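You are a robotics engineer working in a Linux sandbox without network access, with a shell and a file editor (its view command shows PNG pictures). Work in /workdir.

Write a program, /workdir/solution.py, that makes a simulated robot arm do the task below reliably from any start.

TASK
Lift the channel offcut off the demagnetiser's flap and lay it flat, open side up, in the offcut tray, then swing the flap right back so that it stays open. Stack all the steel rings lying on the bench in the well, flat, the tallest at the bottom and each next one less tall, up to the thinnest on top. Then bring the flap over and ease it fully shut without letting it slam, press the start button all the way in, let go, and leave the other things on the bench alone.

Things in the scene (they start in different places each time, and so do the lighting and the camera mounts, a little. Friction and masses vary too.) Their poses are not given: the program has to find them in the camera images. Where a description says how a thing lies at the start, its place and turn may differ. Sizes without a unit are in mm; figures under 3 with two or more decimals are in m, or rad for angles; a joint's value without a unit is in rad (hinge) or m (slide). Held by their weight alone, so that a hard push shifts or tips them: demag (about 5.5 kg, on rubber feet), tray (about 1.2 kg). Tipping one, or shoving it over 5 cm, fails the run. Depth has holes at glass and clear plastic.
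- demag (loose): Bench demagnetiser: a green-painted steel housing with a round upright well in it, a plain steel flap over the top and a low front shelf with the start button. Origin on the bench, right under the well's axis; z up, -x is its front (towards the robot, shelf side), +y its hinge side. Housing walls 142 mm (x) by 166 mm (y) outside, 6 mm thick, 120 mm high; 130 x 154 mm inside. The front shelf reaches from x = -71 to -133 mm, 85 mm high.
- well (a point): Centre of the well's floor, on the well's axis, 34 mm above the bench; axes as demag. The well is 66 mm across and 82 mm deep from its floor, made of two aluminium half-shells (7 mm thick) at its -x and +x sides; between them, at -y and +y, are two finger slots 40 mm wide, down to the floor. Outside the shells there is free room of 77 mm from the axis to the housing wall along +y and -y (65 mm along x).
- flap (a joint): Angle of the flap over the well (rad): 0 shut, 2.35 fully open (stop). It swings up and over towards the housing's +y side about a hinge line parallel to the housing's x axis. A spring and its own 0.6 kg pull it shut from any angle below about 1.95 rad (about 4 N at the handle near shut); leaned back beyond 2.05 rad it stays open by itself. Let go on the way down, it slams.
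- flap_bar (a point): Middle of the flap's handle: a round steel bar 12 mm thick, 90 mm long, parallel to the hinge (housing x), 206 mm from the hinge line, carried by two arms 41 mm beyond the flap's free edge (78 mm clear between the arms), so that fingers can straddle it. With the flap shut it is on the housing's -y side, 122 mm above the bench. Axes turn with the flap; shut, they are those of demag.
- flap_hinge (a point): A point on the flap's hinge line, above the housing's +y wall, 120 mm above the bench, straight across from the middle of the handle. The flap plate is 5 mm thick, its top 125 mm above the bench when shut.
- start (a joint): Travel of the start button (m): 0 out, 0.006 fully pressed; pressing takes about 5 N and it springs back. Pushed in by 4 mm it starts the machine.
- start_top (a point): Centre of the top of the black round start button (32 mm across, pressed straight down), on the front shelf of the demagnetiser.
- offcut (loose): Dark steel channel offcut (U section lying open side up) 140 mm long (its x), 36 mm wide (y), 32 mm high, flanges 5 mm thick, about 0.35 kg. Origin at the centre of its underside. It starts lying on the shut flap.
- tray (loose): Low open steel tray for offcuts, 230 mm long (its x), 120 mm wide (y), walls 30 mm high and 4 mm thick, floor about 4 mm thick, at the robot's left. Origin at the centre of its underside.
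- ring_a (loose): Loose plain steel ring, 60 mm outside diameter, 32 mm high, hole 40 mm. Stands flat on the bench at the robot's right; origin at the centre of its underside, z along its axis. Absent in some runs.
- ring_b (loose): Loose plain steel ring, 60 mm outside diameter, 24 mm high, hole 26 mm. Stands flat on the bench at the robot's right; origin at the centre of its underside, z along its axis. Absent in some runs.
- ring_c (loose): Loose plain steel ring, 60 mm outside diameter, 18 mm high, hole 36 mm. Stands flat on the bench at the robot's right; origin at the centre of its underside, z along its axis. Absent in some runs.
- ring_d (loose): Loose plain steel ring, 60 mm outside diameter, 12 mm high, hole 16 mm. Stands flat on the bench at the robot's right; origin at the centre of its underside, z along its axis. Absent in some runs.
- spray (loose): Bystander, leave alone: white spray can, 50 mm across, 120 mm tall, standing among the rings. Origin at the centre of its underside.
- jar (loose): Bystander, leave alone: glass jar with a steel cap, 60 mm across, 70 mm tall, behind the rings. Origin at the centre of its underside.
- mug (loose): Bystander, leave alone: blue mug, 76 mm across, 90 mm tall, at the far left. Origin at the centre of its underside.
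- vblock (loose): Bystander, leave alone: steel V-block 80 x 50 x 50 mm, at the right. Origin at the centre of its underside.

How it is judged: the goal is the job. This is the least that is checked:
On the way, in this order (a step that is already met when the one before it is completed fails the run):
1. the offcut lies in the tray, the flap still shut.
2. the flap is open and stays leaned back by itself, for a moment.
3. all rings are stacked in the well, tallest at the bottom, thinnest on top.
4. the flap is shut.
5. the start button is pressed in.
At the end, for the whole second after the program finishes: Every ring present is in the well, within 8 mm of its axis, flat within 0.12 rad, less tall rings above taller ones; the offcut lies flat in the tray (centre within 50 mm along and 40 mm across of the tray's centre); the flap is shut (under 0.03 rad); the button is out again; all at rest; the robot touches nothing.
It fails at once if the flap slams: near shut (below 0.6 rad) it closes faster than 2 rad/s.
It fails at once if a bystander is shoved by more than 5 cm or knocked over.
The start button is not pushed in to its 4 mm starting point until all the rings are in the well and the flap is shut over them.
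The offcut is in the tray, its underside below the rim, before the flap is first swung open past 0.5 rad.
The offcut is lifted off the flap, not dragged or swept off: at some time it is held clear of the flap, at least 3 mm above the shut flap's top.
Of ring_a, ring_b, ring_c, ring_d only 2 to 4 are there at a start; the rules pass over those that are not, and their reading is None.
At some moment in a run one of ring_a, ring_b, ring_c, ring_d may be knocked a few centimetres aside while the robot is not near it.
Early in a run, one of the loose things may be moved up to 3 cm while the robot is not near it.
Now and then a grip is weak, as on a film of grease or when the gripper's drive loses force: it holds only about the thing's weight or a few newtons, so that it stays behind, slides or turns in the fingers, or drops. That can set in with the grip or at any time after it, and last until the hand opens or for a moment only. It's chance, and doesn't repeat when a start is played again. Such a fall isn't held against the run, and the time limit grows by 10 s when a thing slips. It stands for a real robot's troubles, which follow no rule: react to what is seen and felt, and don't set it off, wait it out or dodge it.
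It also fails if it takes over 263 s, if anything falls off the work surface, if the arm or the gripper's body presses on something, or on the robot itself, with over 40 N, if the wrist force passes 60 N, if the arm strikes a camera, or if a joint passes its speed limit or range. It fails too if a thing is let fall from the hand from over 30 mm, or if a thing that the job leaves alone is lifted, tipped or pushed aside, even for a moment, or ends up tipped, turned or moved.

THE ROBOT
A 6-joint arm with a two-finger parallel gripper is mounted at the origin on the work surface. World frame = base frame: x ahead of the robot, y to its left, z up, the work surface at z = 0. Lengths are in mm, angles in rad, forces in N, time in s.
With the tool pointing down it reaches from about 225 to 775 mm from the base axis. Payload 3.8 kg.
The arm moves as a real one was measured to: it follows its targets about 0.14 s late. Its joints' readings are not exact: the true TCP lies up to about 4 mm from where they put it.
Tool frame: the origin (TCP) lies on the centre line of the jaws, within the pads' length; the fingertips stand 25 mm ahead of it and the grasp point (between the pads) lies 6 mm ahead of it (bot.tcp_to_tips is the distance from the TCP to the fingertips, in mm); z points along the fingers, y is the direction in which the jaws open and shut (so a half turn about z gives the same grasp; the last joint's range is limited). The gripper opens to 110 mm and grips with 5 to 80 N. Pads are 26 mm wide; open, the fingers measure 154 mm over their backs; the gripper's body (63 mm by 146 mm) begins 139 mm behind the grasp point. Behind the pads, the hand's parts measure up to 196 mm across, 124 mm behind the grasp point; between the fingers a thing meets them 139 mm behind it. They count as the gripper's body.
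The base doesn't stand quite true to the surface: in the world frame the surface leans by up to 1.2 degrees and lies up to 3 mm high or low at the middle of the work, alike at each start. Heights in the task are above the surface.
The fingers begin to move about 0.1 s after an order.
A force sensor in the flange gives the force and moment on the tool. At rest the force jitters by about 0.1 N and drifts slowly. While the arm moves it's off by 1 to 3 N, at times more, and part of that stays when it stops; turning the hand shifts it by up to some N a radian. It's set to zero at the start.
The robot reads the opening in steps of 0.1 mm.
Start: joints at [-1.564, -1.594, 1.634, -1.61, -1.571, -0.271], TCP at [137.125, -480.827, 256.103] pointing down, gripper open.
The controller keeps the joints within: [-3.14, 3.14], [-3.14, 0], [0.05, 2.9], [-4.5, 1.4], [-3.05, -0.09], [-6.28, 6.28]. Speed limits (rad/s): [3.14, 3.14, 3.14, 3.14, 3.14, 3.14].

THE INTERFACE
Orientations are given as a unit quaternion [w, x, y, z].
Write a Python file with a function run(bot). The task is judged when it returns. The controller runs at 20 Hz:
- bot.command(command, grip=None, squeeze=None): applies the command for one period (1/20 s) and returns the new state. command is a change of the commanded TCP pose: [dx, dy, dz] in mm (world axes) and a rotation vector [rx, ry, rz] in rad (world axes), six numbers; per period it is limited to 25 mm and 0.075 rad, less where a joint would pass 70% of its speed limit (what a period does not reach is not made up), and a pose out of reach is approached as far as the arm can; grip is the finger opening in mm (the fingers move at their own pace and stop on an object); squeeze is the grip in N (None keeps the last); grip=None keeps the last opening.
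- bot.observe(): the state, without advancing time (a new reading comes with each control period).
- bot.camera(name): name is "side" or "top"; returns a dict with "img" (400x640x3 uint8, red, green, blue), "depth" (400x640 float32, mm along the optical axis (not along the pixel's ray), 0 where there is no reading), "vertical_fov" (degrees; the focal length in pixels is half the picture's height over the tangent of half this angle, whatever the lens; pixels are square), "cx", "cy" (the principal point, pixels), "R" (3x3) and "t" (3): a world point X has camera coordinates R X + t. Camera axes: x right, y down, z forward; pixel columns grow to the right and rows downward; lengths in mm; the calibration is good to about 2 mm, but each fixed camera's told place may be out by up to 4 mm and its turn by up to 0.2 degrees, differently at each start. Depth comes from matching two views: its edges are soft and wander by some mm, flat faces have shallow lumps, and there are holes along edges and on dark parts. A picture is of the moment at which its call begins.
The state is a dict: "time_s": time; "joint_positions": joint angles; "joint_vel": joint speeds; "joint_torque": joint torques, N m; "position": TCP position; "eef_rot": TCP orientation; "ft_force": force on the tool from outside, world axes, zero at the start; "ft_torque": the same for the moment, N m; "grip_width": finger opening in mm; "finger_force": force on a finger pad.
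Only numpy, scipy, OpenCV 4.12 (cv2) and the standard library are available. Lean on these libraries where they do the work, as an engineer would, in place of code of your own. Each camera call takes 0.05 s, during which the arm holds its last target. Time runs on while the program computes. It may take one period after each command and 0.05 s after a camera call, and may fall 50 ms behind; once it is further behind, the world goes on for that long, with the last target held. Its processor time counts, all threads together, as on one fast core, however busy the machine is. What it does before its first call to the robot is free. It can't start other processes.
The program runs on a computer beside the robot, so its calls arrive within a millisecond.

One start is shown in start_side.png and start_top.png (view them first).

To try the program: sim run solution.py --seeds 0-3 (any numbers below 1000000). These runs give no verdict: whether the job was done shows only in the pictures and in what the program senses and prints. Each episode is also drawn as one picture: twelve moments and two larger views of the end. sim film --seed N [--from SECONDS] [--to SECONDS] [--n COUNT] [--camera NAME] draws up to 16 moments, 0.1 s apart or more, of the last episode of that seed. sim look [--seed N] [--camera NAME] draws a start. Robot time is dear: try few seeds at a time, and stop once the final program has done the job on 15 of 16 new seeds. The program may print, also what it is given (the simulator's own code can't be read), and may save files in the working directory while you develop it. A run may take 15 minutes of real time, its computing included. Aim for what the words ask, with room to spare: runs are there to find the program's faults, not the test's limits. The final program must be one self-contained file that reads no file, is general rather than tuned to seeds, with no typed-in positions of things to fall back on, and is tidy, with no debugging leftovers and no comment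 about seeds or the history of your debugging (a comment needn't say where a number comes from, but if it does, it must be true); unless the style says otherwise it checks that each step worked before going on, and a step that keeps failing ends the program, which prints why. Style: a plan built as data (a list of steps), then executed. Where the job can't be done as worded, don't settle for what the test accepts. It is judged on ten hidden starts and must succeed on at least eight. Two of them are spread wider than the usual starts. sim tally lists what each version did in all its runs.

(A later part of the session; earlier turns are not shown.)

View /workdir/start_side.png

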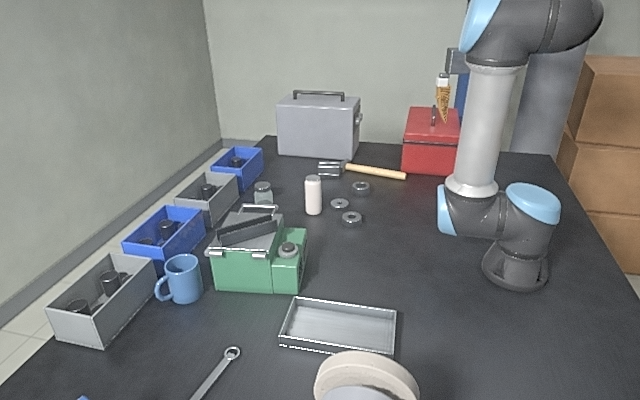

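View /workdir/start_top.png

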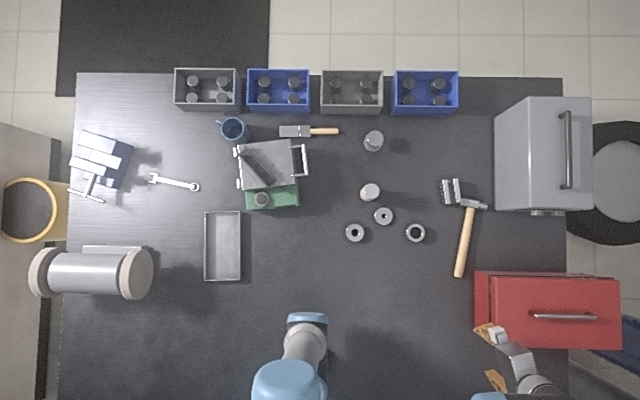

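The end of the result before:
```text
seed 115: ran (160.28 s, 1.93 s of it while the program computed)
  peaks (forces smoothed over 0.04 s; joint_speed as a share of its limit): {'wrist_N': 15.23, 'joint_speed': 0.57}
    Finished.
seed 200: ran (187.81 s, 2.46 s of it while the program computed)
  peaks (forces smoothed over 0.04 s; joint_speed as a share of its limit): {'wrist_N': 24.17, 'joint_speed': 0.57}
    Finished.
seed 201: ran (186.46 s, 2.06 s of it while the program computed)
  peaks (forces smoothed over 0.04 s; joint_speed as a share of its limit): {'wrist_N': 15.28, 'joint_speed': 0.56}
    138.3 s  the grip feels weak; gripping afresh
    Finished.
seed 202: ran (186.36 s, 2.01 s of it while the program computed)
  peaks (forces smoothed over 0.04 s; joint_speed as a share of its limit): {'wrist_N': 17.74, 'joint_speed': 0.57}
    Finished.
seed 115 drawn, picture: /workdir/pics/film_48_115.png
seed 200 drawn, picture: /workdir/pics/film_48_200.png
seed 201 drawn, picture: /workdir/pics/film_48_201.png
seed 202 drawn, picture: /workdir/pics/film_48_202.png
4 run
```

```bash
cd /workdir; F='/: done$/d; /not there$/d; /printed:/d; /drawn/d'; sim run solution.py --seeds 203-206 | sed "$F"
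```

```bash
cd /workdir; F='/: done$/d; /not there$/d; /printed:/d; /drawn/d'; sim run solution.py --seeds 207-210 | sed "$F"
```

```text
seed 203: ran (183.73 s, 2.58 s of it while the program computed)
  peaks (forces smoothed over 0.04 s; joint_speed as a share of its limit): {'wrist_N': 18.04, 'joint_speed': 0.56}
    Finished.
seed 204: ran (189.81 s, 2.81 s of it while the program computed)
  peaks (forces smoothed over 0.04 s; joint_speed as a share of its limit): {'wrist_N': 19.88, 'joint_speed': 0.57}
    Finished.
seed 205: ran (165.27 s, 2.82 s of it while the program computed)
  peaks (forces smoothed over 0.04 s; joint_speed as a share of its limit): {'wrist_N': 14.72, 'joint_speed': 0.57}
    Finished.
seed 206: ran (142.33 s, 2.58 s of it while the program computed)
  peaks (forces smoothed over 0.04 s; joint_speed as a share of its limit): {'wrist_N': 14.29, 'joint_speed': 0.56}
     84.7 s  stack ring_a: it is not lying flat on top of the stack
    Finished.
4 run
```

```text
seed 207: ran (188.01 s, 2.96 s of it while the program computed)
  peaks (forces smoothed over 0.04 s; joint_speed as a share of its limit): {'wrist_N': 15.07, 'joint_speed': 0.57}
     74.0 s  the ring has slid; gripping it afresh on the shelf
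    Finished.
seed 208: ran (180.99 s, 2.24 s of it while the program computed)
  peaks (forces smoothed over 0.04 s; joint_speed as a share of its limit): {'wrist_N': 18.16, 'joint_speed': 0.57}
    Finished.
seed 209: ran (183.01 s, 2.06 s of it while the program computed)
  peaks (forces smoothed over 0.04 s; joint_speed as a share of its limit): {'wrist_N': 17.37, 'joint_speed': 0.57}
    Finished.
seed 210: ran (162.18 s, 2.38 s of it while the program computed)
  peaks (forces smoothed over 0.04 s; joint_speed as a share of its limit): {'wrist_N': 21.92, 'joint_speed': 0.57}
    Finished.
4 run
```

```bash
cd /workdir; F='/: done$/d; /not there$/d; /printed:/d; /drawn/d'; sim run solution.py --seeds 211-215 | sed "$F"; sim tally | tail -60
```

```text
seed 211: ran (163.01 s, 2.46 s of it while the program computed)
  peaks (forces smoothed over 0.04 s; joint_speed as a share of its limit): {'wrist_N': 14.87, 'joint_speed': 0.57}
    Finished.
seed 212: ran (182.94 s, 2.24 s of it while the program computed)
  peaks (forces smoothed over 0.04 s; joint_speed as a share of its limit): {'wrist_N': 15.7, 'joint_speed': 0.57}
    Finished.
seed 213: ran (160.95 s, 2.2 s of it while the program computed)
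  peaks (forces smoothed over 0.04 s; joint_speed as a share of its limit): {'wrist_N': 15.24, 'joint_speed': 0.56}
    Finished.
seed 214: ran (145.45 s, 1.95 s of it while the program computed)
  peaks (forces smoothed over 0.04 s; joint_speed as a share of its limit): {'wrist_N': 15.21, 'joint_speed': 0.57}
    100.4 s  the ring has slid; gripping it afresh on the shelf
    Finished.
seed 215: ran (162.52 s, 2.42 s of it while the program computed)
  peaks (forces smoothed over 0.04 s; joint_speed as a share of its limit): {'wrist_N': 15.28, 'joint_speed': 0.57}
     64.5 s  the grip feels weak; gripping afresh
    Finished.
5 run
versions 1-1: 6 runs
version 2, probe2.py: 1 runs, on seeds 0; peak wrist force 26 N, highest fall 0 mm, largest shift of a thing to be left alone 0 mm
version 3, dev.py: 1 runs, on seeds 0; peak wrist force 8 N, highest fall 0 mm, largest shift of a thing to be left alone 0 mm
version 4, dev.py: 1 runs, on seeds 0; peak wrist force 14 N, highest fall 0 mm, largest shift of a thing to be left alone 0 mm
version 5, dev.py: 4 runs, on seeds 1-4; peak wrist force 18 N, highest fall 0 mm, largest shift of a thing to be left alone 0 mm
version 6, inj.py: 2 runs, on seeds 0,2; peak wrist force 19 N, highest fall 124 mm, largest shift of a thing to be left alone 0 mm
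version 7, inj.py: 1 runs, on seeds 0; peak wrist force 12 N, highest fall 101 mm, largest shift of a thing to be left alone 0 mm
version 8, dev.py: 6 runs, on seeds 5-10; peak wrist force 32 N, highest fall 0 mm, largest shift of a thing to be left alone 0 mm
version 9, inj.py: 3 runs, on seeds 0,5,10; peak wrist force 45 N, highest fall 34 mm, largest shift of a thing to be left alone 0 mm
version 10, inj.py: 2 runs, on seeds 1,10; peak wrist force 16 N, highest fall 19 mm, largest shift of a thing to be left alone 4 mm
version 11, solution.py: 16 runs, on seeds 100-115; peak wrist force 23 N, highest fall 0 mm, largest shift of a thing to be left alone 0 mm
version 12, dev.py: 1 runs, on seeds 115; peak wrist force 1 N, highest fall 0 mm, largest shift of a thing to be left alone 0 mm
version 13, solution.py as it stands: 17 runs, on seeds 115,200-215; peak wrist force 24 N, highest fall 0 mm, largest shift of a thing to be left alone 3 mm
```

```bash
cd /workdir; sim tally --help 2>&1 | head -20; sim --help 2>&1 | head -40; ls pics | tail -30; ls -la
```

```bash
cd /workdir; cat solution.py
```

```text
usage: sim tally [-h] [program]

positional arguments:
  program

options:
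  -h, --help  show this help message and exit
usage: sim [-h] {run,look,film,tally} ...

positional arguments:
  {run,look,film,tally}

options:
  -h, --help            show this help message and exit
film_39_111.png
film_43_112.png
film_43_113.png
film_43_114.png
film_43_115.png
film_44_115.png
film_48_115.png
film_48_200.png
film_48_201.png
film_48_202.png
film_52_203.png
film_52_204.png
film_52_205.png
film_52_206.png
film_56_207.png
film_56_208.png
film_56_209.png
film_56_210.png
film_61_211.png
film_61_212.png
film_61_213.png
film_61_214.png
film_61_215.png
film_7_0.png
film_8_0.png
film_9_0.png
part_0_0.png
part_1_0.png
part_2_101.png
part_3_114.png
total 12560
drwxr-xr-x  5 agent agent    4096 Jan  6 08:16 .
drwxr-xr-x 23 root  root     4096 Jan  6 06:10 ..
-rw-r--r--  1 agent agent 3071871 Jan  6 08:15 a.png
-rw-r--r--  1 agent agent 4141483 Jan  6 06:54 b.png
-rw-r--r--  1 agent agent 4657838 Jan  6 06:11 c.png
-rw-r--r--  1 agent agent     509 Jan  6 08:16 chk.py
-rw-r--r--  1 agent agent     557 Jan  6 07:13 cons.py
drwxr-xr-x 23 agent agent    4096 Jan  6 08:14 data
-rw-r--r--  1 agent agent   53453 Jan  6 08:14 dev.py
-rw-r--r--  1 agent agent     989 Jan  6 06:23 devhook.py
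-rw-r--r--  1 agent agent   55013 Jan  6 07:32 inj.py
-rw-r--r--  1 agent agent     833 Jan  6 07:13 inject.py
-rw-r--r--  1 agent agent     366 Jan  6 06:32 lg.py
-rw-r--r--  1 agent agent     663 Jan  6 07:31 moved.py
drwxr-xr-x  2 agent agent    4096 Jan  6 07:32 old
-rw-r--r--  1 agent agent    1935 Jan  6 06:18 per.py
drwxr-xr-x  2 agent agent    4096 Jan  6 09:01 pics
-rw-r--r--  1 agent agent     475 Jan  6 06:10 probe.py
-rw-r--r--  1 agent agent    1686 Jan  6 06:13 probe2.py
-rw-r--r--  1 agent agent     729 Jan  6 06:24 show.py
-rw-r--r--  1 agent agent   52963 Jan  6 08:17 solution.py
-rw-r--r--  1 agent agent  356290 Jan  1  1970 start_side.png
-rw-r--r--  1 agent agent  371966 Jan  1  1970 start_top.png
-rw-r--r--  1 agent agent     219 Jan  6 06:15 v1.py
-rw-r--r--  1 agent agent     925 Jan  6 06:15 v2.py
-rw-r--r--  1 agent agent     815 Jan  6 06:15 v3.py
-rw-r--r--  1 agent agent     996 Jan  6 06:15 v4.py
-rw-r--r--  1 agent agent    1246 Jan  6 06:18 v5.py
-rw-r--r--  1 agent agent    1306 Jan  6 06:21 v6.py
```

```text
"""Load and start the bench demagnetiser.

The job is a list of steps (make_plan), each an action and a check, carried out by execute.
Things are found in the top camera's pictures; where the camera is not exact enough, the
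fingers feel for the surface. Lengths are in mm and angles in rad. Places are in the bench
frame: the world frame levelled so that the bench is at z = 0.
"""
from contextlib import suppress
from copy import copy
from typing import Callable, NamedTuple

import cv2
import numpy as np
from scipy import ndimage, optimize
from scipy.spatial.transform import Rotation

PERIOD = 0.05
UP = np.array([0.0, 0.0, 1.0])

# The demagnetiser, in its own frame.
HOUSING_X, HOUSING_Y, HOUSING_TOP = 71, 83, 120
INSIDE_X, INSIDE_Y = 65, 77
SHELF_X, SHELF_TOP = -133, 85
WELL_RADIUS, WELL_FLOOR, WELL_TOP = 33, 34, 116
HINGE_Y, FLAP_TOP, FLAP_STOP = 82, 125, 2.35
BAR_REACH, BAR_RISE, BAR_RADIUS = 206, 2, 6

OFFCUT_LENGTH, OFFCUT_WIDTH, OFFCUT_HEIGHT, OFFCUT_WALL = 140, 36, 32, 5
TRAY_LENGTH, TRAY_WIDTH, TRAY_RIM, TRAY_FLOOR = 230, 120, 30, 4
RING_RADIUS = 30


class Ring(NamedTuple):
    name: str
    height: float
    hole: float


RINGS = [Ring("ring_a", 32, 40), Ring("ring_b", 24, 26), Ring("ring_c", 18, 36), Ring("ring_d", 12, 16)]


class Trouble(Exception):
    """A step did not work; the message says why."""


# ---------------------------------------------------------------- geometry

def turn(yaw):
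    return np.array([[np.cos(yaw), -np.sin(yaw)], [np.sin(yaw), np.cos(yaw)]])


def half_turn_near(yaw, reference=0.0):
    """yaw, give or take half turns, as near as possible to the reference."""
    return reference + (yaw - reference + np.pi / 2) % np.pi - np.pi / 2


class Pose(NamedTuple):
    """Place and turn of a thing on the bench."""
    xy: np.ndarray
    yaw: float = 0.0

    def to_bench(self, local):
        return np.asarray(local, float) @ turn(self.yaw).T + self.xy

    def to_local(self, xy):
        return (xy - self.xy) @ turn(self.yaw)

    def point(self, x, y, z):
        return np.append(self.to_bench([x, y]), z)

    def vector(self, x, y):
        return np.append(turn(self.yaw) @ [x, y], 0)


def grid(xs, ys):
    return np.stack(np.meshgrid(xs, ys, indexing="ij"), axis=-1).astype(float)


def circle(count):
    angles = np.linspace(0, 2 * np.pi, count, endpoint=False)
    return np.c_[np.cos(angles), np.sin(angles)]


def in_box(xy, x0, x1, y0, y1):
    return (xy[..., 0] > x0) & (xy[..., 0] < x1) & (xy[..., 1] > y0) & (xy[..., 1] < y1)


def in_rectangle(xy, length, width):
    return in_box(xy, -length / 2, length / 2, -width / 2, width / 2)


def within_reach(point):
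    """A generous bound, to rule out places that are plainly off the work area."""
    radius = np.hypot(point[..., 0], point[..., 1])
    return (radius > 210) & (radius < 900)


def flap_point(angle, along, rise):
    """(y, z) in the demagnetiser's frame of a point that swings with the flap."""
    c, s = np.cos(angle), np.sin(angle)
    return HINGE_Y - along * c + rise * s, HOUSING_TOP + along * s + rise * c


# ---------------------------------------------------------------- seeing

CELL = 2.0          # grid pitch of height maps
DEPTH_BLUR = 4.0    # softness of edges in the depth pictures
ANY_YAW = np.arange(-1.6, 1.6, 0.1)

# Areas to search, as centre and reach; they cover what the arm can get at.
LEFT_HALF = np.array([470.0, 320.0]), 320
WHOLE_BENCH = np.array([480.0, 0.0]), 600


def square(cells):
    """A grid reaching this many cells to each side of the origin."""
    span = np.arange(-cells, cells + 1) * CELL
    return grid(span, span)


def fit_bench(points):
    """Rotation and origin of the bench frame, from points in the world frame."""
    points = points[(abs(points[:, 2]) < 30) & (np.hypot(points[:, 0], points[:, 1]) < 850)][::5]
    terms = np.c_[points[:, :2], np.ones(len(points))]
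    keep = np.ones(len(points), bool)
    for tolerance in (10, 6, 4, 3, 3):
        plane = np.linalg.lstsq(terms[keep], points[keep, 2], rcond=None)[0]
        keep = abs(points[:, 2] - terms @ plane) < tolerance
    return Rotation.from_rotvec([plane[1], -plane[0], 0]), plane[2] * UP


class View:
    """The mean of a few pictures from one camera, with each pixel's place in the bench frame."""

    def __init__(self, shots, bench=None):
        shot = shots[0]
        self.colour = np.mean([s["img"] for s in shots], axis=0, dtype=np.float32)
        depths = np.array([s["depth"] for s in shots])
        readings = (depths > 0).sum(axis=0)
        nearest = ndimage.distance_transform_edt(readings == 0, return_distances=False, return_indices=True)
        depth = (depths.sum(axis=0) / np.maximum(readings, 1))[tuple(nearest)]
        focal = depth.shape[0] / 2 / np.tan(np.radians(shot["vertical_fov"]) / 2)
        lens = np.array([[focal, 0, shot["cx"]], [0, focal, shot["cy"]], [0, 0, 1]])
        rows, columns = np.indices(depth.shape)
        pixels = np.dstack([columns * depth, rows * depth, depth])
        world = (pixels @ np.linalg.inv(lens).T - shot["t"]) @ shot["R"]
        self.bench = bench or fit_bench(world[readings > 0])
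        level, origin = self.bench[0].as_matrix(), self.bench[1]
        self.points = (world - origin) @ level
        self.height = self.points[..., 2].astype(np.float32)
        self.eye = (-shot["t"] @ shot["R"] - origin) @ level
        self.projection = lens @ np.c_[shot["R"] @ level, shot["R"] @ origin + shot["t"]]

    def since(self, earlier):
        """This view with heights counted from what an earlier one shows, so that only new things stand out."""
        change = copy(self)
        change.height = self.height - earlier.height
        return change

    def sample(self, image, xy, z):
        """What the image shows where the points (xy, z) would appear."""
        p = self.projection
        uvw = xy @ p[:, :2].T + np.multiply.outer(z, p[:, 2]) + p[:, 3]
        uv = (uvw[..., :2] / uvw[..., 2:]).astype(np.float32)
        if uv.ndim == 2:
            return cv2.remap(image, uv[None], None, cv2.INTER_LINEAR)[0]
        return cv2.remap(image, uv, None, cv2.INTER_LINEAR)

    def misfits(self, shapes, size, z, limits, centre, reach, ceiling=np.inf):
        """For each shape, how badly it fits the heights at each place near centre; and those places.

        shape(xy) gives the heights of a thing and where they count, within size of its origin.
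        The heights are looked up on the level z and compared between the two limits. Whatever
        is above the ceiling is taken for a neighbour and left out, if enough remains to go by.
        """
        spread, extent = int(reach / CELL), int(size / CELL)
        seen = self.sample(self.height, square(spread + extent) + centre, z)
        clear = np.float32(~ndimage.binary_dilation(seen > ceiling, iterations=3))
        seen = (np.clip(seen, *limits) - np.float32(limits[0])) * clear

        def correlate(image, template):
            return cv2.matchTemplate(image, np.float32(template), cv2.TM_CCORR)

        maps = []
        for shape in shapes:
            heights, counts = shape(square(extent))
            template = np.clip(cv2.GaussianBlur(np.float32(heights), None, DEPTH_BLUR / CELL), *limits) - limits[0]
            errors = (correlate(seen ** 2, counts) - 2 * correlate(seen, counts * template)
                      + correlate(clear, counts * template ** 2))
            area = correlate(clear, counts)
            maps.append(np.where(area > 0.6 * counts.sum(), np.sqrt(abs(errors) / np.maximum(area, 1)), np.inf))
        return np.array(maps), square(spread) + centre

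    def match(self, shape, size, z, limits, centre, reach, yaws, ceiling=np.inf):
        """The pose at which a shape best fits the heights, searched coarsely then finely; and its misfit."""
        def best_of(centre, reach, yaws):
            turned = [lambda xy, yaw=yaw: shape(xy @ turn(yaw)) for yaw in yaws]
            maps, places = self.misfits(turned, size, z, limits, centre, reach, ceiling)
            best = np.unravel_index(maps.argmin(), maps.shape)
            return Pose(places[best[1:]], yaws[best[0]]), maps[best]

        rough, _ = best_of(centre, reach, yaws)
        return best_of(rough.xy, 10, rough.yaw + np.linspace(-0.8, 0.8, 9) * (yaws[1] - yaws[0]))

    def snap(self, pose, edges, normals, reach, turning=True):
        """Shift a pose a little so that the thing's edges lie on edges in the colour picture."""
        both_sides = np.r_[edges[:, :2] + 1.7 * normals, edges[:, :2] - 1.7 * normals]
        z = np.tile(edges[:, 2], 2)

        def moved(change):
            return Pose(pose.xy + change[:2], pose.yaw + (change[2] / 100 if turning else 0))

        def blandness(change):
            outer, inner = np.split(self.sample(self.colour, moved(change).to_bench(both_sides), z), 2)
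            return -np.sqrt(np.linalg.norm(outer - inner, axis=1) + 5).mean()

        count = 3 if turning else 2
        shifts = np.arange(-reach, reach + 1, 1.5)
        start = min((np.array([x, y, 0])[:count] for x in shifts for y in shifts), key=blandness)
        simplex = start + np.r_[np.zeros((1, count)), np.eye(count)]
        options = {"initial_simplex": simplex, "xatol": 0.1, "fatol": 0.01}
        return moved(optimize.minimize(blandness, start, method="Nelder-Mead", options=options).x)

    def obstacles(self, xy, reach=200):
        """Points that stand up from the bench near xy, the robot left out."""
        robot = ndimage.binary_dilation(self.height > 285, iterations=4)
        points = self.points[(self.height > 7) & ~robot]
        return points[np.linalg.norm(points[:, :2] - xy, axis=1) < reach]


def straight_edges(lines):
    """Points and normals along level lines (x0, y0, x1, y1, z)."""
    points, normals = [], []
    for x0, y0, x1, y1, z in lines:
        length = np.hypot(x1 - x0, y1 - y0)
        points.append(np.linspace([x0, y0, z], [x1, y1, z], int(length / 3)))
        normals.append(np.tile([(y1 - y0) / length, (x0 - x1) / length], (len(points[-1]), 1)))
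    return np.vstack(points), np.vstack(normals)


def demag_shape(xy):
    housing = in_rectangle(xy, 2 * HOUSING_X, 2 * HOUSING_Y)
    shelf = in_box(xy, SHELF_X, -HOUSING_X, -HOUSING_Y, HOUSING_Y)
    surround = in_box(xy, SHELF_X - 15, HOUSING_X + 15, -HOUSING_Y - 15, HOUSING_Y + 15)
    changes_with_flap = in_box(xy, -INSIDE_X, INSIDE_X, -INSIDE_Y, 200) | in_box(xy, -85, 85, INSIDE_Y, 200)
    return housing * HOUSING_TOP + shelf * SHELF_TOP, surround & ~changes_with_flap


def find_demag(view, last=None):
    if last:
        centre, reach, yaws = last.xy, 40, last.yaw + np.arange(-0.24, 0.25, 0.08)
    else:
        red, green, blue = np.moveaxis(view.colour, 2, 0)
        shelf = (green > 1.06 * np.maximum(red, blue)) & (abs(view.height - SHELF_TOP) < 6)
        shelf = ndimage.binary_opening(shelf, iterations=2)
        if not shelf.any():
            raise Trouble("the demagnetiser is not to be seen")
        centre, reach, yaws = np.median(view.points[shelf][:, :2], axis=0), 140, np.arange(-1.2, 1.21, 0.08)
    pose, misfit = view.match(demag_shape, 180, SHELF_TOP + 10, (65, 105), centre, reach, yaws)
    if misfit > 15:
        raise Trouble("nothing in view has the demagnetiser's shape")
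    beside_well = pose.to_bench([[x, -58] for x in range(-40, 41, 10)])
    flap_is_shut = np.median(view.sample(view.height, beside_well, FLAP_TOP)) > 100
    return view.snap(pose, *demag_edges(pose.to_local(view.eye[:2]), flap_is_shut), reach=9)


def demag_edges(eye, flap_is_shut):
    """Points and normals of the edges that show from above the place eye, in the demagnetiser's frame."""
    x, y = HOUSING_X, HOUSING_Y
    top = FLAP_TOP - 2 if flap_is_shut else HOUSING_TOP
    lines = [(x, -y, x, y, top), (-x, -y, -x, y, top), (-x, -y, x, -y, top), (-x, y, x, y, top),
             (SHELF_X, -y, SHELF_X, y, SHELF_TOP), (SHELF_X, -y, -x, -y, SHELF_TOP), (SHELF_X, y, -x, y, SHELF_TOP)]
    if eye[1] < -y:
        lines.append((SHELF_X, -y, x, -y, 0))
    if flap_is_shut:
        return straight_edges(lines)
    points, normals = straight_edges(lines + [(-INSIDE_X, -INSIDE_Y, INSIDE_X, -INSIDE_Y, top)])
    arcs = circle(200)[abs(circle(200)[:, 0]) > 0.65]
    shells = [np.c_[radius * arcs, np.full(len(arcs), WELL_TOP)] for radius in (WELL_RADIUS, WELL_RADIUS + 7)]
    return np.vstack([points, *shells]), np.vstack([normals, arcs, arcs])


def find_flap_angle(view, demag):
    plate = grid(np.arange(-50, 51, 10), np.arange(70, 151, 10)).reshape(-1, 2)

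    def misfit(angle):
        y, z = flap_point(angle, plate[:, 1], FLAP_TOP - HOUSING_TOP if angle < np.pi / 2 else 0)
        return np.median(abs(view.sample(view.height, demag.to_bench(np.c_[plate[:, 0], y]), z) - z))

    return min(np.arange(0, FLAP_STOP + 0.1, 0.01), key=misfit)


def find_button(view, demag):
    """Centre of the button's top, in the demagnetiser's frame."""
    spots = grid(np.arange(SHELF_X + 8, -HOUSING_X - 9), np.arange(-HOUSING_Y + 8, HOUSING_Y - 7))
    heights = view.sample(view.height, demag.to_bench(spots), SHELF_TOP + 15)
    raised = ndimage.binary_opening(heights > SHELF_TOP + 10, iterations=5)
    if not raised.any():
        raise Trouble("the start button is not to be seen")
    centre = spots[raised].mean(axis=0)
    return np.append(centre, np.median(heights[np.linalg.norm(spots - centre, axis=-1) < 9]))


def tray_shape(xy):
    outside = in_rectangle(xy, TRAY_LENGTH, TRAY_WIDTH)
    inside = in_rectangle(xy, TRAY_LENGTH - 10, TRAY_WIDTH - 10)
    walls = in_rectangle(xy, TRAY_LENGTH + 12, TRAY_WIDTH + 12) & ~in_rectangle(xy, TRAY_LENGTH - 40, TRAY_WIDTH - 40)
    return np.where(inside, TRAY_FLOOR, outside * TRAY_RIM), walls


def find_tray(view):
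    pose, misfit = view.match(tray_shape, 140, 22, (0, 14), *LEFT_HALF, ANY_YAW, ceiling=60)
    if misfit > 5.5:
        raise Trouble("the tray is not to be seen")
    return pose


def find_offcut(view, base, centre, reach):
    """The offcut lying open side up on the level base, or None."""
    def shape(xy):
        outside = in_rectangle(xy, OFFCUT_LENGTH, OFFCUT_WIDTH)
        groove = in_rectangle(xy, OFFCUT_LENGTH, OFFCUT_WIDTH - 11)
        surround = in_rectangle(xy, OFFCUT_LENGTH + 20, OFFCUT_WIDTH + 20)
        return base + np.where(groove, OFFCUT_WALL, outside * OFFCUT_HEIGHT), surround

    z = base + 25
    pose, _ = view.match(shape, 86, z, (base, base + 20), centre, reach, ANY_YAW, ceiling=base + 70)
    cross_sections = grid(np.arange(-55, 56, 5), np.arange(-32, 33, 2))
    heights = view.sample(view.height, pose.to_bench(cross_sections), z) - base
    left, groove, right = heights[:, :14].max(axis=1), heights[:, 13:20].min(axis=1), heights[:, 19:].max(axis=1)
    # Seen from straight above, a flange is hardly a pixel wide and reads at a third of its height.
    is_channel = np.percentile(np.minimum(left, right), 20) > 7 and np.median((left + right) / 2 - groove) > 4
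    return pose if is_channel and np.median(heights[:, [0, -1]], axis=0).min() < 10 else None
< truncated lines 334-827 >
... off_arc, rotation

        self.arm.follow(path, 2.5 * abs(end - start))

    def leave_bar(self):
        self.arm.release(BAR_OPENING - 6, rate=15)
        self.back_off()

    def open_flap(self):
        if self.flap_angle() > 2.2:
            return
        lean = self.choose_lean()
        error = self.take_bar(0, lean)
        across = self.demag.vector(0, 1)
        self.arm.calibrate(across * (error @ across) / np.cos(lean) ** 2)
        self.swing(0, FLAP_STOP - 0.02, lean)
        self.leave_bar()

    def check_flap_open(self):
        self.look()
        if self.flap_angle() <= 2.2:
            raise Trouble(f"the flap stands at {self.flap_angle():.2f} rad")

    def shut_flap(self):
        if self.loose_rings():
            raise Trouble("there is still a ring outside the well")
        if self.flap_angle() < 0.03:
            return
        lean = self.choose_lean()
        self.take_bar(FLAP_STOP, lean)
        self.swing(FLAP_STOP, 0.04, lean)
        if self.arm.feel(-UP, 25, threshold=8) is None:
            raise Trouble("the flap did not come to rest")
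        self.leave_bar()

    def check_flap_shut(self):
        self.look()
        if self.flap_angle() >= 0.03:
            raise Trouble(f"the flap stands at {self.flap_angle():.2f} rad")

    # The well

    def feel_housing(self):
        """Touch the four inner walls to learn where the arm finds the well's axis."""
        arm, demag = self.arm, self.demag
        centre = seen = demag.point(0, 0, HOUSING_TOP - 12)
        arm.set_jaws(104)
        arm.go(centre + 70 * UP, hand(demag.yaw))
        arm.go(centre + 20 * UP)
        if arm.feel(-UP, 20, slow_from=np.inf) is not None:
            raise Trouble("the fingers did not get into the housing")
        half_span = arm.width / 2 + 8       # over the fingers' backs, where they pass the rim
        rooms = (demag.vector(0, 1), INSIDE_Y - half_span), (demag.vector(1, 0), INSIDE_X - PAD_HALF_WIDTH)
        for axis, room in rooms:
            touches, doubt = [], 17
            for side in (1, -1):
                arm.go(centre + side * (room - doubt) * axis, speed=150)
                touch = arm.feel(side * axis, 2 * doubt + 4, slow_from=doubt - 8)
                if touch is None:
                    raise Trouble("a wall of the housing was not felt")
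                touches.append(centre + ((touch - centre) @ axis - side * room) * axis)
                centre, doubt = np.mean(touches, axis=0), 4
            if np.linalg.norm(touches[0] - touches[1]) > 4:
                raise Trouble("the housing's walls were not felt their known distance apart")
            arm.move(centre, speed=150)
        arm.calibrate(centre - seen)
        self.felt_demag = demag

    def demag_has_moved(self):
        felt, now = self.felt_demag, self.demag
        return np.linalg.norm(now.xy - felt.xy) > 2.5 or abs(now.yaw - felt.yaw) > 0.03

    def check_housing(self):
        self.look()
        if self.demag_has_moved():
            raise Trouble("the demagnetiser moved meanwhile")
        self.view_before_pick = self.view

    # The rings

    def stack_height(self):
        return WELL_FLOOR + sum(ring.height for ring in self.stack)

    def neighbours(self, point, reach):
        """What stands around the ring at point."""
        around = self.view.obstacles(point[:2], reach)
        apart = np.linalg.norm(around[:, :2] - point[:2], axis=1) > RING_RADIUS + 9
        return around[apart & (around[:, 2] > point[2] + 7)]

    def ring_grasp(self, ring, point):
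        """The grasp with which the hand best clears the ring's neighbours."""
        around = self.neighbours(point, 200)
        grasps = [Grasp(point, self.demag.yaw + twist, ring.height, 2 * RING_RADIUS, opening)
                  for twist in np.arange(-1.6, 1.61, 0.1) for opening in (72, 82)]
        best = max(grasps, key=lambda grasp: (min(grasp.clearance(around), 22) + 0.4 * grasp.opening
                                              - 2 * abs(grasp.yaw - self.demag.yaw)))
        if best.clearance(around) < 1:
            raise Trouble("there is no room for the hand round the ring")
        return best

    def carry_to_shelf(self, grasp, goal):
        """Bring the held ring to goal over the shelf, keeping low if the way is clear, in case it drops."""
        arm, demag = self.arm, self.felt_demag
        start = np.append(grasp.point[:2], LOW_CARRY_HEIGHT)
        beside_shelf = demag.point(SHELF_X + 10, -HOUSING_Y - 75, LOW_CARRY_HEIGHT)
        around = self.neighbours(grasp.point, np.linalg.norm(beside_shelf - start) + 150)
        around = around[around[:, 2] > LOW_CARRY_HEIGHT - 8]
        way = [(tip, grasp.yaw) for tip in np.linspace(start, beside_shelf, 25)]
        way += [(beside_shelf, yaw) for yaw in np.linspace(grasp.yaw, demag.yaw, 6)]
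        room = min(room_with_ring(around, tip, hand(yaw), grasp.width) for tip, yaw in way)
        if grasp.point[2] == 0 and room > 15:
            arm.rise(LOW_CARRY_HEIGHT, CARRYING)
            arm.go(beside_shelf, speed=CARRYING)
            arm.move(np.append(beside_shelf[:2], goal[2]), hand(demag.yaw), CARRYING)
        else:
            arm.rise(CARRY_HEIGHT, CARRYING)
            arm.go(np.append(goal[:2], CARRY_HEIGHT), hand(demag.yaw), CARRYING)
        arm.go(goal, speed=CARRYING)

    def gauge_ring(self, grasp):
        """Touch the held ring to the shelf and the housing's front to learn how it sits in the fingers.

        If it has slid, is far off centre or is weakly held, it is gripped afresh there.
        Returns its lead: how far its centre is ahead of the fingers.
        """
        arm, demag = self.arm, self.felt_demag
        ahead = demag.vector(1, 0)
        against_wall = demag.point(-HOUSING_X - RING_RADIUS, GAUGE_Y, SHELF_TOP + TIP_GAP + 1)
        self.carry_to_shelf(grasp, against_wall - 12 * ahead + (grasp.height + 1) * UP)
        lead = 0.0
        for _ in range(3):
            above = arm.aim[2] - against_wall[2]
            touch = arm.feel(-UP, above + 6, slow_from=above - 4)
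            if touch is None:
                raise Trouble("the shelf was not felt under the ring")
            slid = touch[2] > against_wall[2] + 2.5
            if slid or lead or arm.grip_is_weak:
                fault = "has slid" if slid else "is weakly held" if arm.grip_is_weak else "is off centre"
                arm.report(f"the ring {fault}; gripping it afresh on the shelf")
                arm.release(grasp.width + 10)
                arm.go(np.append(touch[:2], against_wall[2] - 1) + lead * ahead, speed=60)
                arm.grip(grasp.width, SQUEEZE)
            arm.rise(against_wall[2] + 4)
            touch = arm.feel(ahead, 26, slow_from=4)
            if touch is None:
                raise Trouble("the housing was not felt ahead of the ring")
            arm.move(touch - 4 * ahead)
            lead = (against_wall - touch) @ ahead
            if abs(lead) < 6 and not arm.grip_is_weak:
                return lead
        raise Trouble("the ring does not sit firm and centred in the fingers")

    def lower_into_well(self, lead):
        """Lower the held ring onto the stack, trying to either side if it meets the well's rim.

        The ring's lead is shared out between its play in the well and the fingers' in the slots.
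        """
        arm, demag = self.arm, self.felt_demag
        seat = self.stack_height() + TIP_GAP
        hover = HOUSING_TOP + 9
        arm.rise(hover + 4, CARRYING)
        for x, y in ((0, 0), (2.5, 0), (-2.5, 0), (0, 2.5), (0, -2.5)):
            arm.go(demag.point(x - 0.8 * lead, y, hover), speed=CARRYING)
            touch = arm.feel(-UP, hover - seat + 6, slow_from=hover - seat - 5, yielding=True)
            if touch is not None and touch[2] < min(seat + 15, WELL_TOP - 1):
                return
            arm.report("the ring did not come to rest at the stack's height")
            arm.rise(hover, 60)
            if touch is None or touch[2] < WELL_TOP - 1:
                break
        raise Trouble("the ring does not go down the well")

    def clear_spot(self, rotation):
        """A place on the right of the bench with room for a ring and for the hand turned this way."""
        def room(xy):
            return room_with_ring(self.view.obstacles(xy, 300), np.append(xy, 10), rotation, 2 * RING_RADIUS + 20)

        return max(grid(range(340, 621, 40), range(-380, -59, 40)).reshape(-1, 2), key=room)

    def lift_tipped_ring(self, ring, centre, axis):
        """Grip a ring that lies tipped or perched across its level diameter, or through the slots, and lift it."""
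        arm, demag = self.arm, self.felt_demag
        local = demag.to_local(centre[:2])
        target = centre - 8 * UP
        if np.linalg.norm(local) < 25 and target[2] < WELL_TOP:
            target, yaw, opening = demag.point(0, local[1], target[2]), demag.yaw, 69
        elif axis[2] > 0.96:
            yaw, opening = self.ring_grasp(ring, target).yaw, 80
        else:
            yaw, opening = half_turn_near(np.arctan2(axis[1], axis[0]), demag.yaw), 80
        by_housing = in_box(local, SHELF_X - 60, HOUSING_X + 60, -HOUSING_Y - 80, HOUSING_Y + 80)
        clear = max(centre[2] + RING_RADIUS + 10, HOUSING_TOP + 10 if by_housing else 0)
        arm.set_jaws(opening)
        arm.go(np.append(target[:2], TRAVEL_HEIGHT), hand(yaw))
        arm.go(np.append(target[:2], clear))
        touch = arm.feel(-UP, clear - target[2], slow_from=np.inf, threshold=8, yielding=True)
        if touch is not None:
            arm.move(touch + TIP_GAP * UP)
            if touch[2] > centre[2] + 3:
                raise Trouble("the fingers cannot get round it where it has fallen")
        arm.grip(ring.height, SQUEEZE, widest=2 * RING_RADIUS + 8)
        if arm.feel(UP, clear - arm.aim[2], slow_from=np.inf, threshold=25, yielding=True) is not None:
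            raise Trouble("the ring is stuck")
        arm.rise(TRAVEL_HEIGHT, CARRYING)

    def lay_ring_flat(self, ring, axis):
        """Put the held, tipped ring down on the bench with the hand leaning so that the ring settles flat."""
        arm = self.arm
        jaws = arm.aim_rotation.apply([0, 1, 0])
        held_by_faces = arm.width < ring.height + 5
        axis = jaws if held_by_faces else axis - (axis @ jaws) * jaws
        twist = half_turn_near(np.pi / 2 - np.arctan2(axis[1], axis[0]))
        _, sideways, upward = Rotation.from_euler("z", twist).apply(axis)
        lean = np.clip(np.arctan2(sideways, upward), -0.75, 0.75)
        rotation = Rotation.from_euler("zx", [twist, lean]) * arm.aim_rotation
        spot = self.clear_spot(rotation)
        arm.go(np.append(spot, TRAVEL_HEIGHT), rotation, CARRYING)
        arm.go(np.append(spot, 60), speed=CARRYING)
        arm.feel(-UP, 65, slow_from=np.inf, yielding=True)
        arm.release(2 * RING_RADIUS + 20, rate=40)
        self.back_off()

    def stack_ring(self, ring):
        """Bring the ring from wherever it now is onto the stack; one that was never seen is passed over."""
        arm = self.arm
        if self.demag_has_moved():
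            self.feel_housing()
            self.check_housing()
        loose = self.loose_rings()
        if ring not in self.rings_seen:
            return
        if ring not in loose:
            if ring_is_seated(self.view, self.demag, ring, self.stack_height()):
                return
            tipped = find_tipped_ring(self.view, self.view_before_pick, ring, loose.values())
            if not tipped:
                raise Trouble("it is nowhere to be seen")
            centre, axis = tipped
            self.lift_tipped_ring(ring, centre, axis)
            self.lay_ring_flat(ring, axis)
            self.look()
            loose = self.loose_rings()
            if ring not in loose:
                raise Trouble("it is still not lying flat")
        self.view_before_pick = self.view
        grasp = self.ring_grasp(ring, loose[ring])
        self.pick(grasp)
        lead = self.gauge_ring(grasp)
        self.lower_into_well(lead)
        self.let_go(2 * RING_RADIUS + 7)
        arm.rise(HOUSING_TOP + 10, 120)

    def check_ring(self, ring):
        if ring not in self.rings_seen:
            return "not there"
        self.look()
        if not ring_is_seated(self.view, self.demag, ring, self.stack_height()):
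            raise Trouble("it is not lying flat on top of the stack")
        self.stack.append(ring)

    # The button

    def press_start(self):
        """Press until the button's spring gives way to its hard stop."""
        arm = self.arm
        button = self.demag.point(*find_button(self.view, self.demag))
        arm.set_jaws(0)
        arm.go(np.append(button[:2], TRAVEL_HEIGHT), hand(self.demag.yaw))
        arm.go(button + 8 * UP)
        spring = arm.feel(-UP, 18, threshold=2.5)
        stop = None if spring is None else arm.feel(-UP, 14, threshold=10)
        arm.wait(0.3)
        arm.rise(button[2] + 15, 40)
        if stop is None or spring[2] - stop[2] < 2 or button[2] - stop[2] < 3:
            raise Trouble("the button was not felt to go in")

    def check_start(self):
        top = find_button(self.view, self.demag)[2]
        self.look()
        if find_button(self.view, self.demag)[2] < top - 3:
            raise Trouble("the button has not come back out")


# ---------------------------------------------------------------- the plan

class Step(NamedTuple):
    name: str
    act: Callable
    check: Callable
    args: tuple = ()
    tries: int = 4


def make_plan():
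    tallest_first = sorted(RINGS, key=lambda ring: -ring.height)
    return [
        Step("survey the bench", Job.look, Job.check_survey),
        Step("lay the offcut in the tray", Job.move_offcut, Job.check_offcut),
        Step("open the flap", Job.open_flap, Job.check_flap_open),
        Step("find the well by touch", Job.feel_housing, Job.check_housing),
        *[Step(f"stack {ring.name}", Job.stack_ring, Job.check_ring, (ring,), tries=5) for ring in tallest_first],
        Step("shut the flap", Job.shut_flap, Job.check_flap_shut),
        Step("press start", Job.press_start, Job.check_start),
    ]


def execute(plan, job):
    """Carry out each step until its check passes; stop at a step that keeps failing."""
    for step in plan:
        for _ in range(step.tries):
            try:
                step.act(job, *step.args)
                outcome = step.check(job, *step.args) or "done"
                job.arm.report(f"{step.name}: {outcome}")
                break
            except Trouble as trouble:
                reason = str(trouble)
                job.arm.report(f"{step.name}: {reason}")
                with suppress(Trouble):
                    job.recover()
        else:
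            print(f"Stopped: could not {step.name} in {step.tries} tries, because {reason}.")
            return
    print("Finished.")


def run(bot):
    execute(make_plan(), Job(bot))
```

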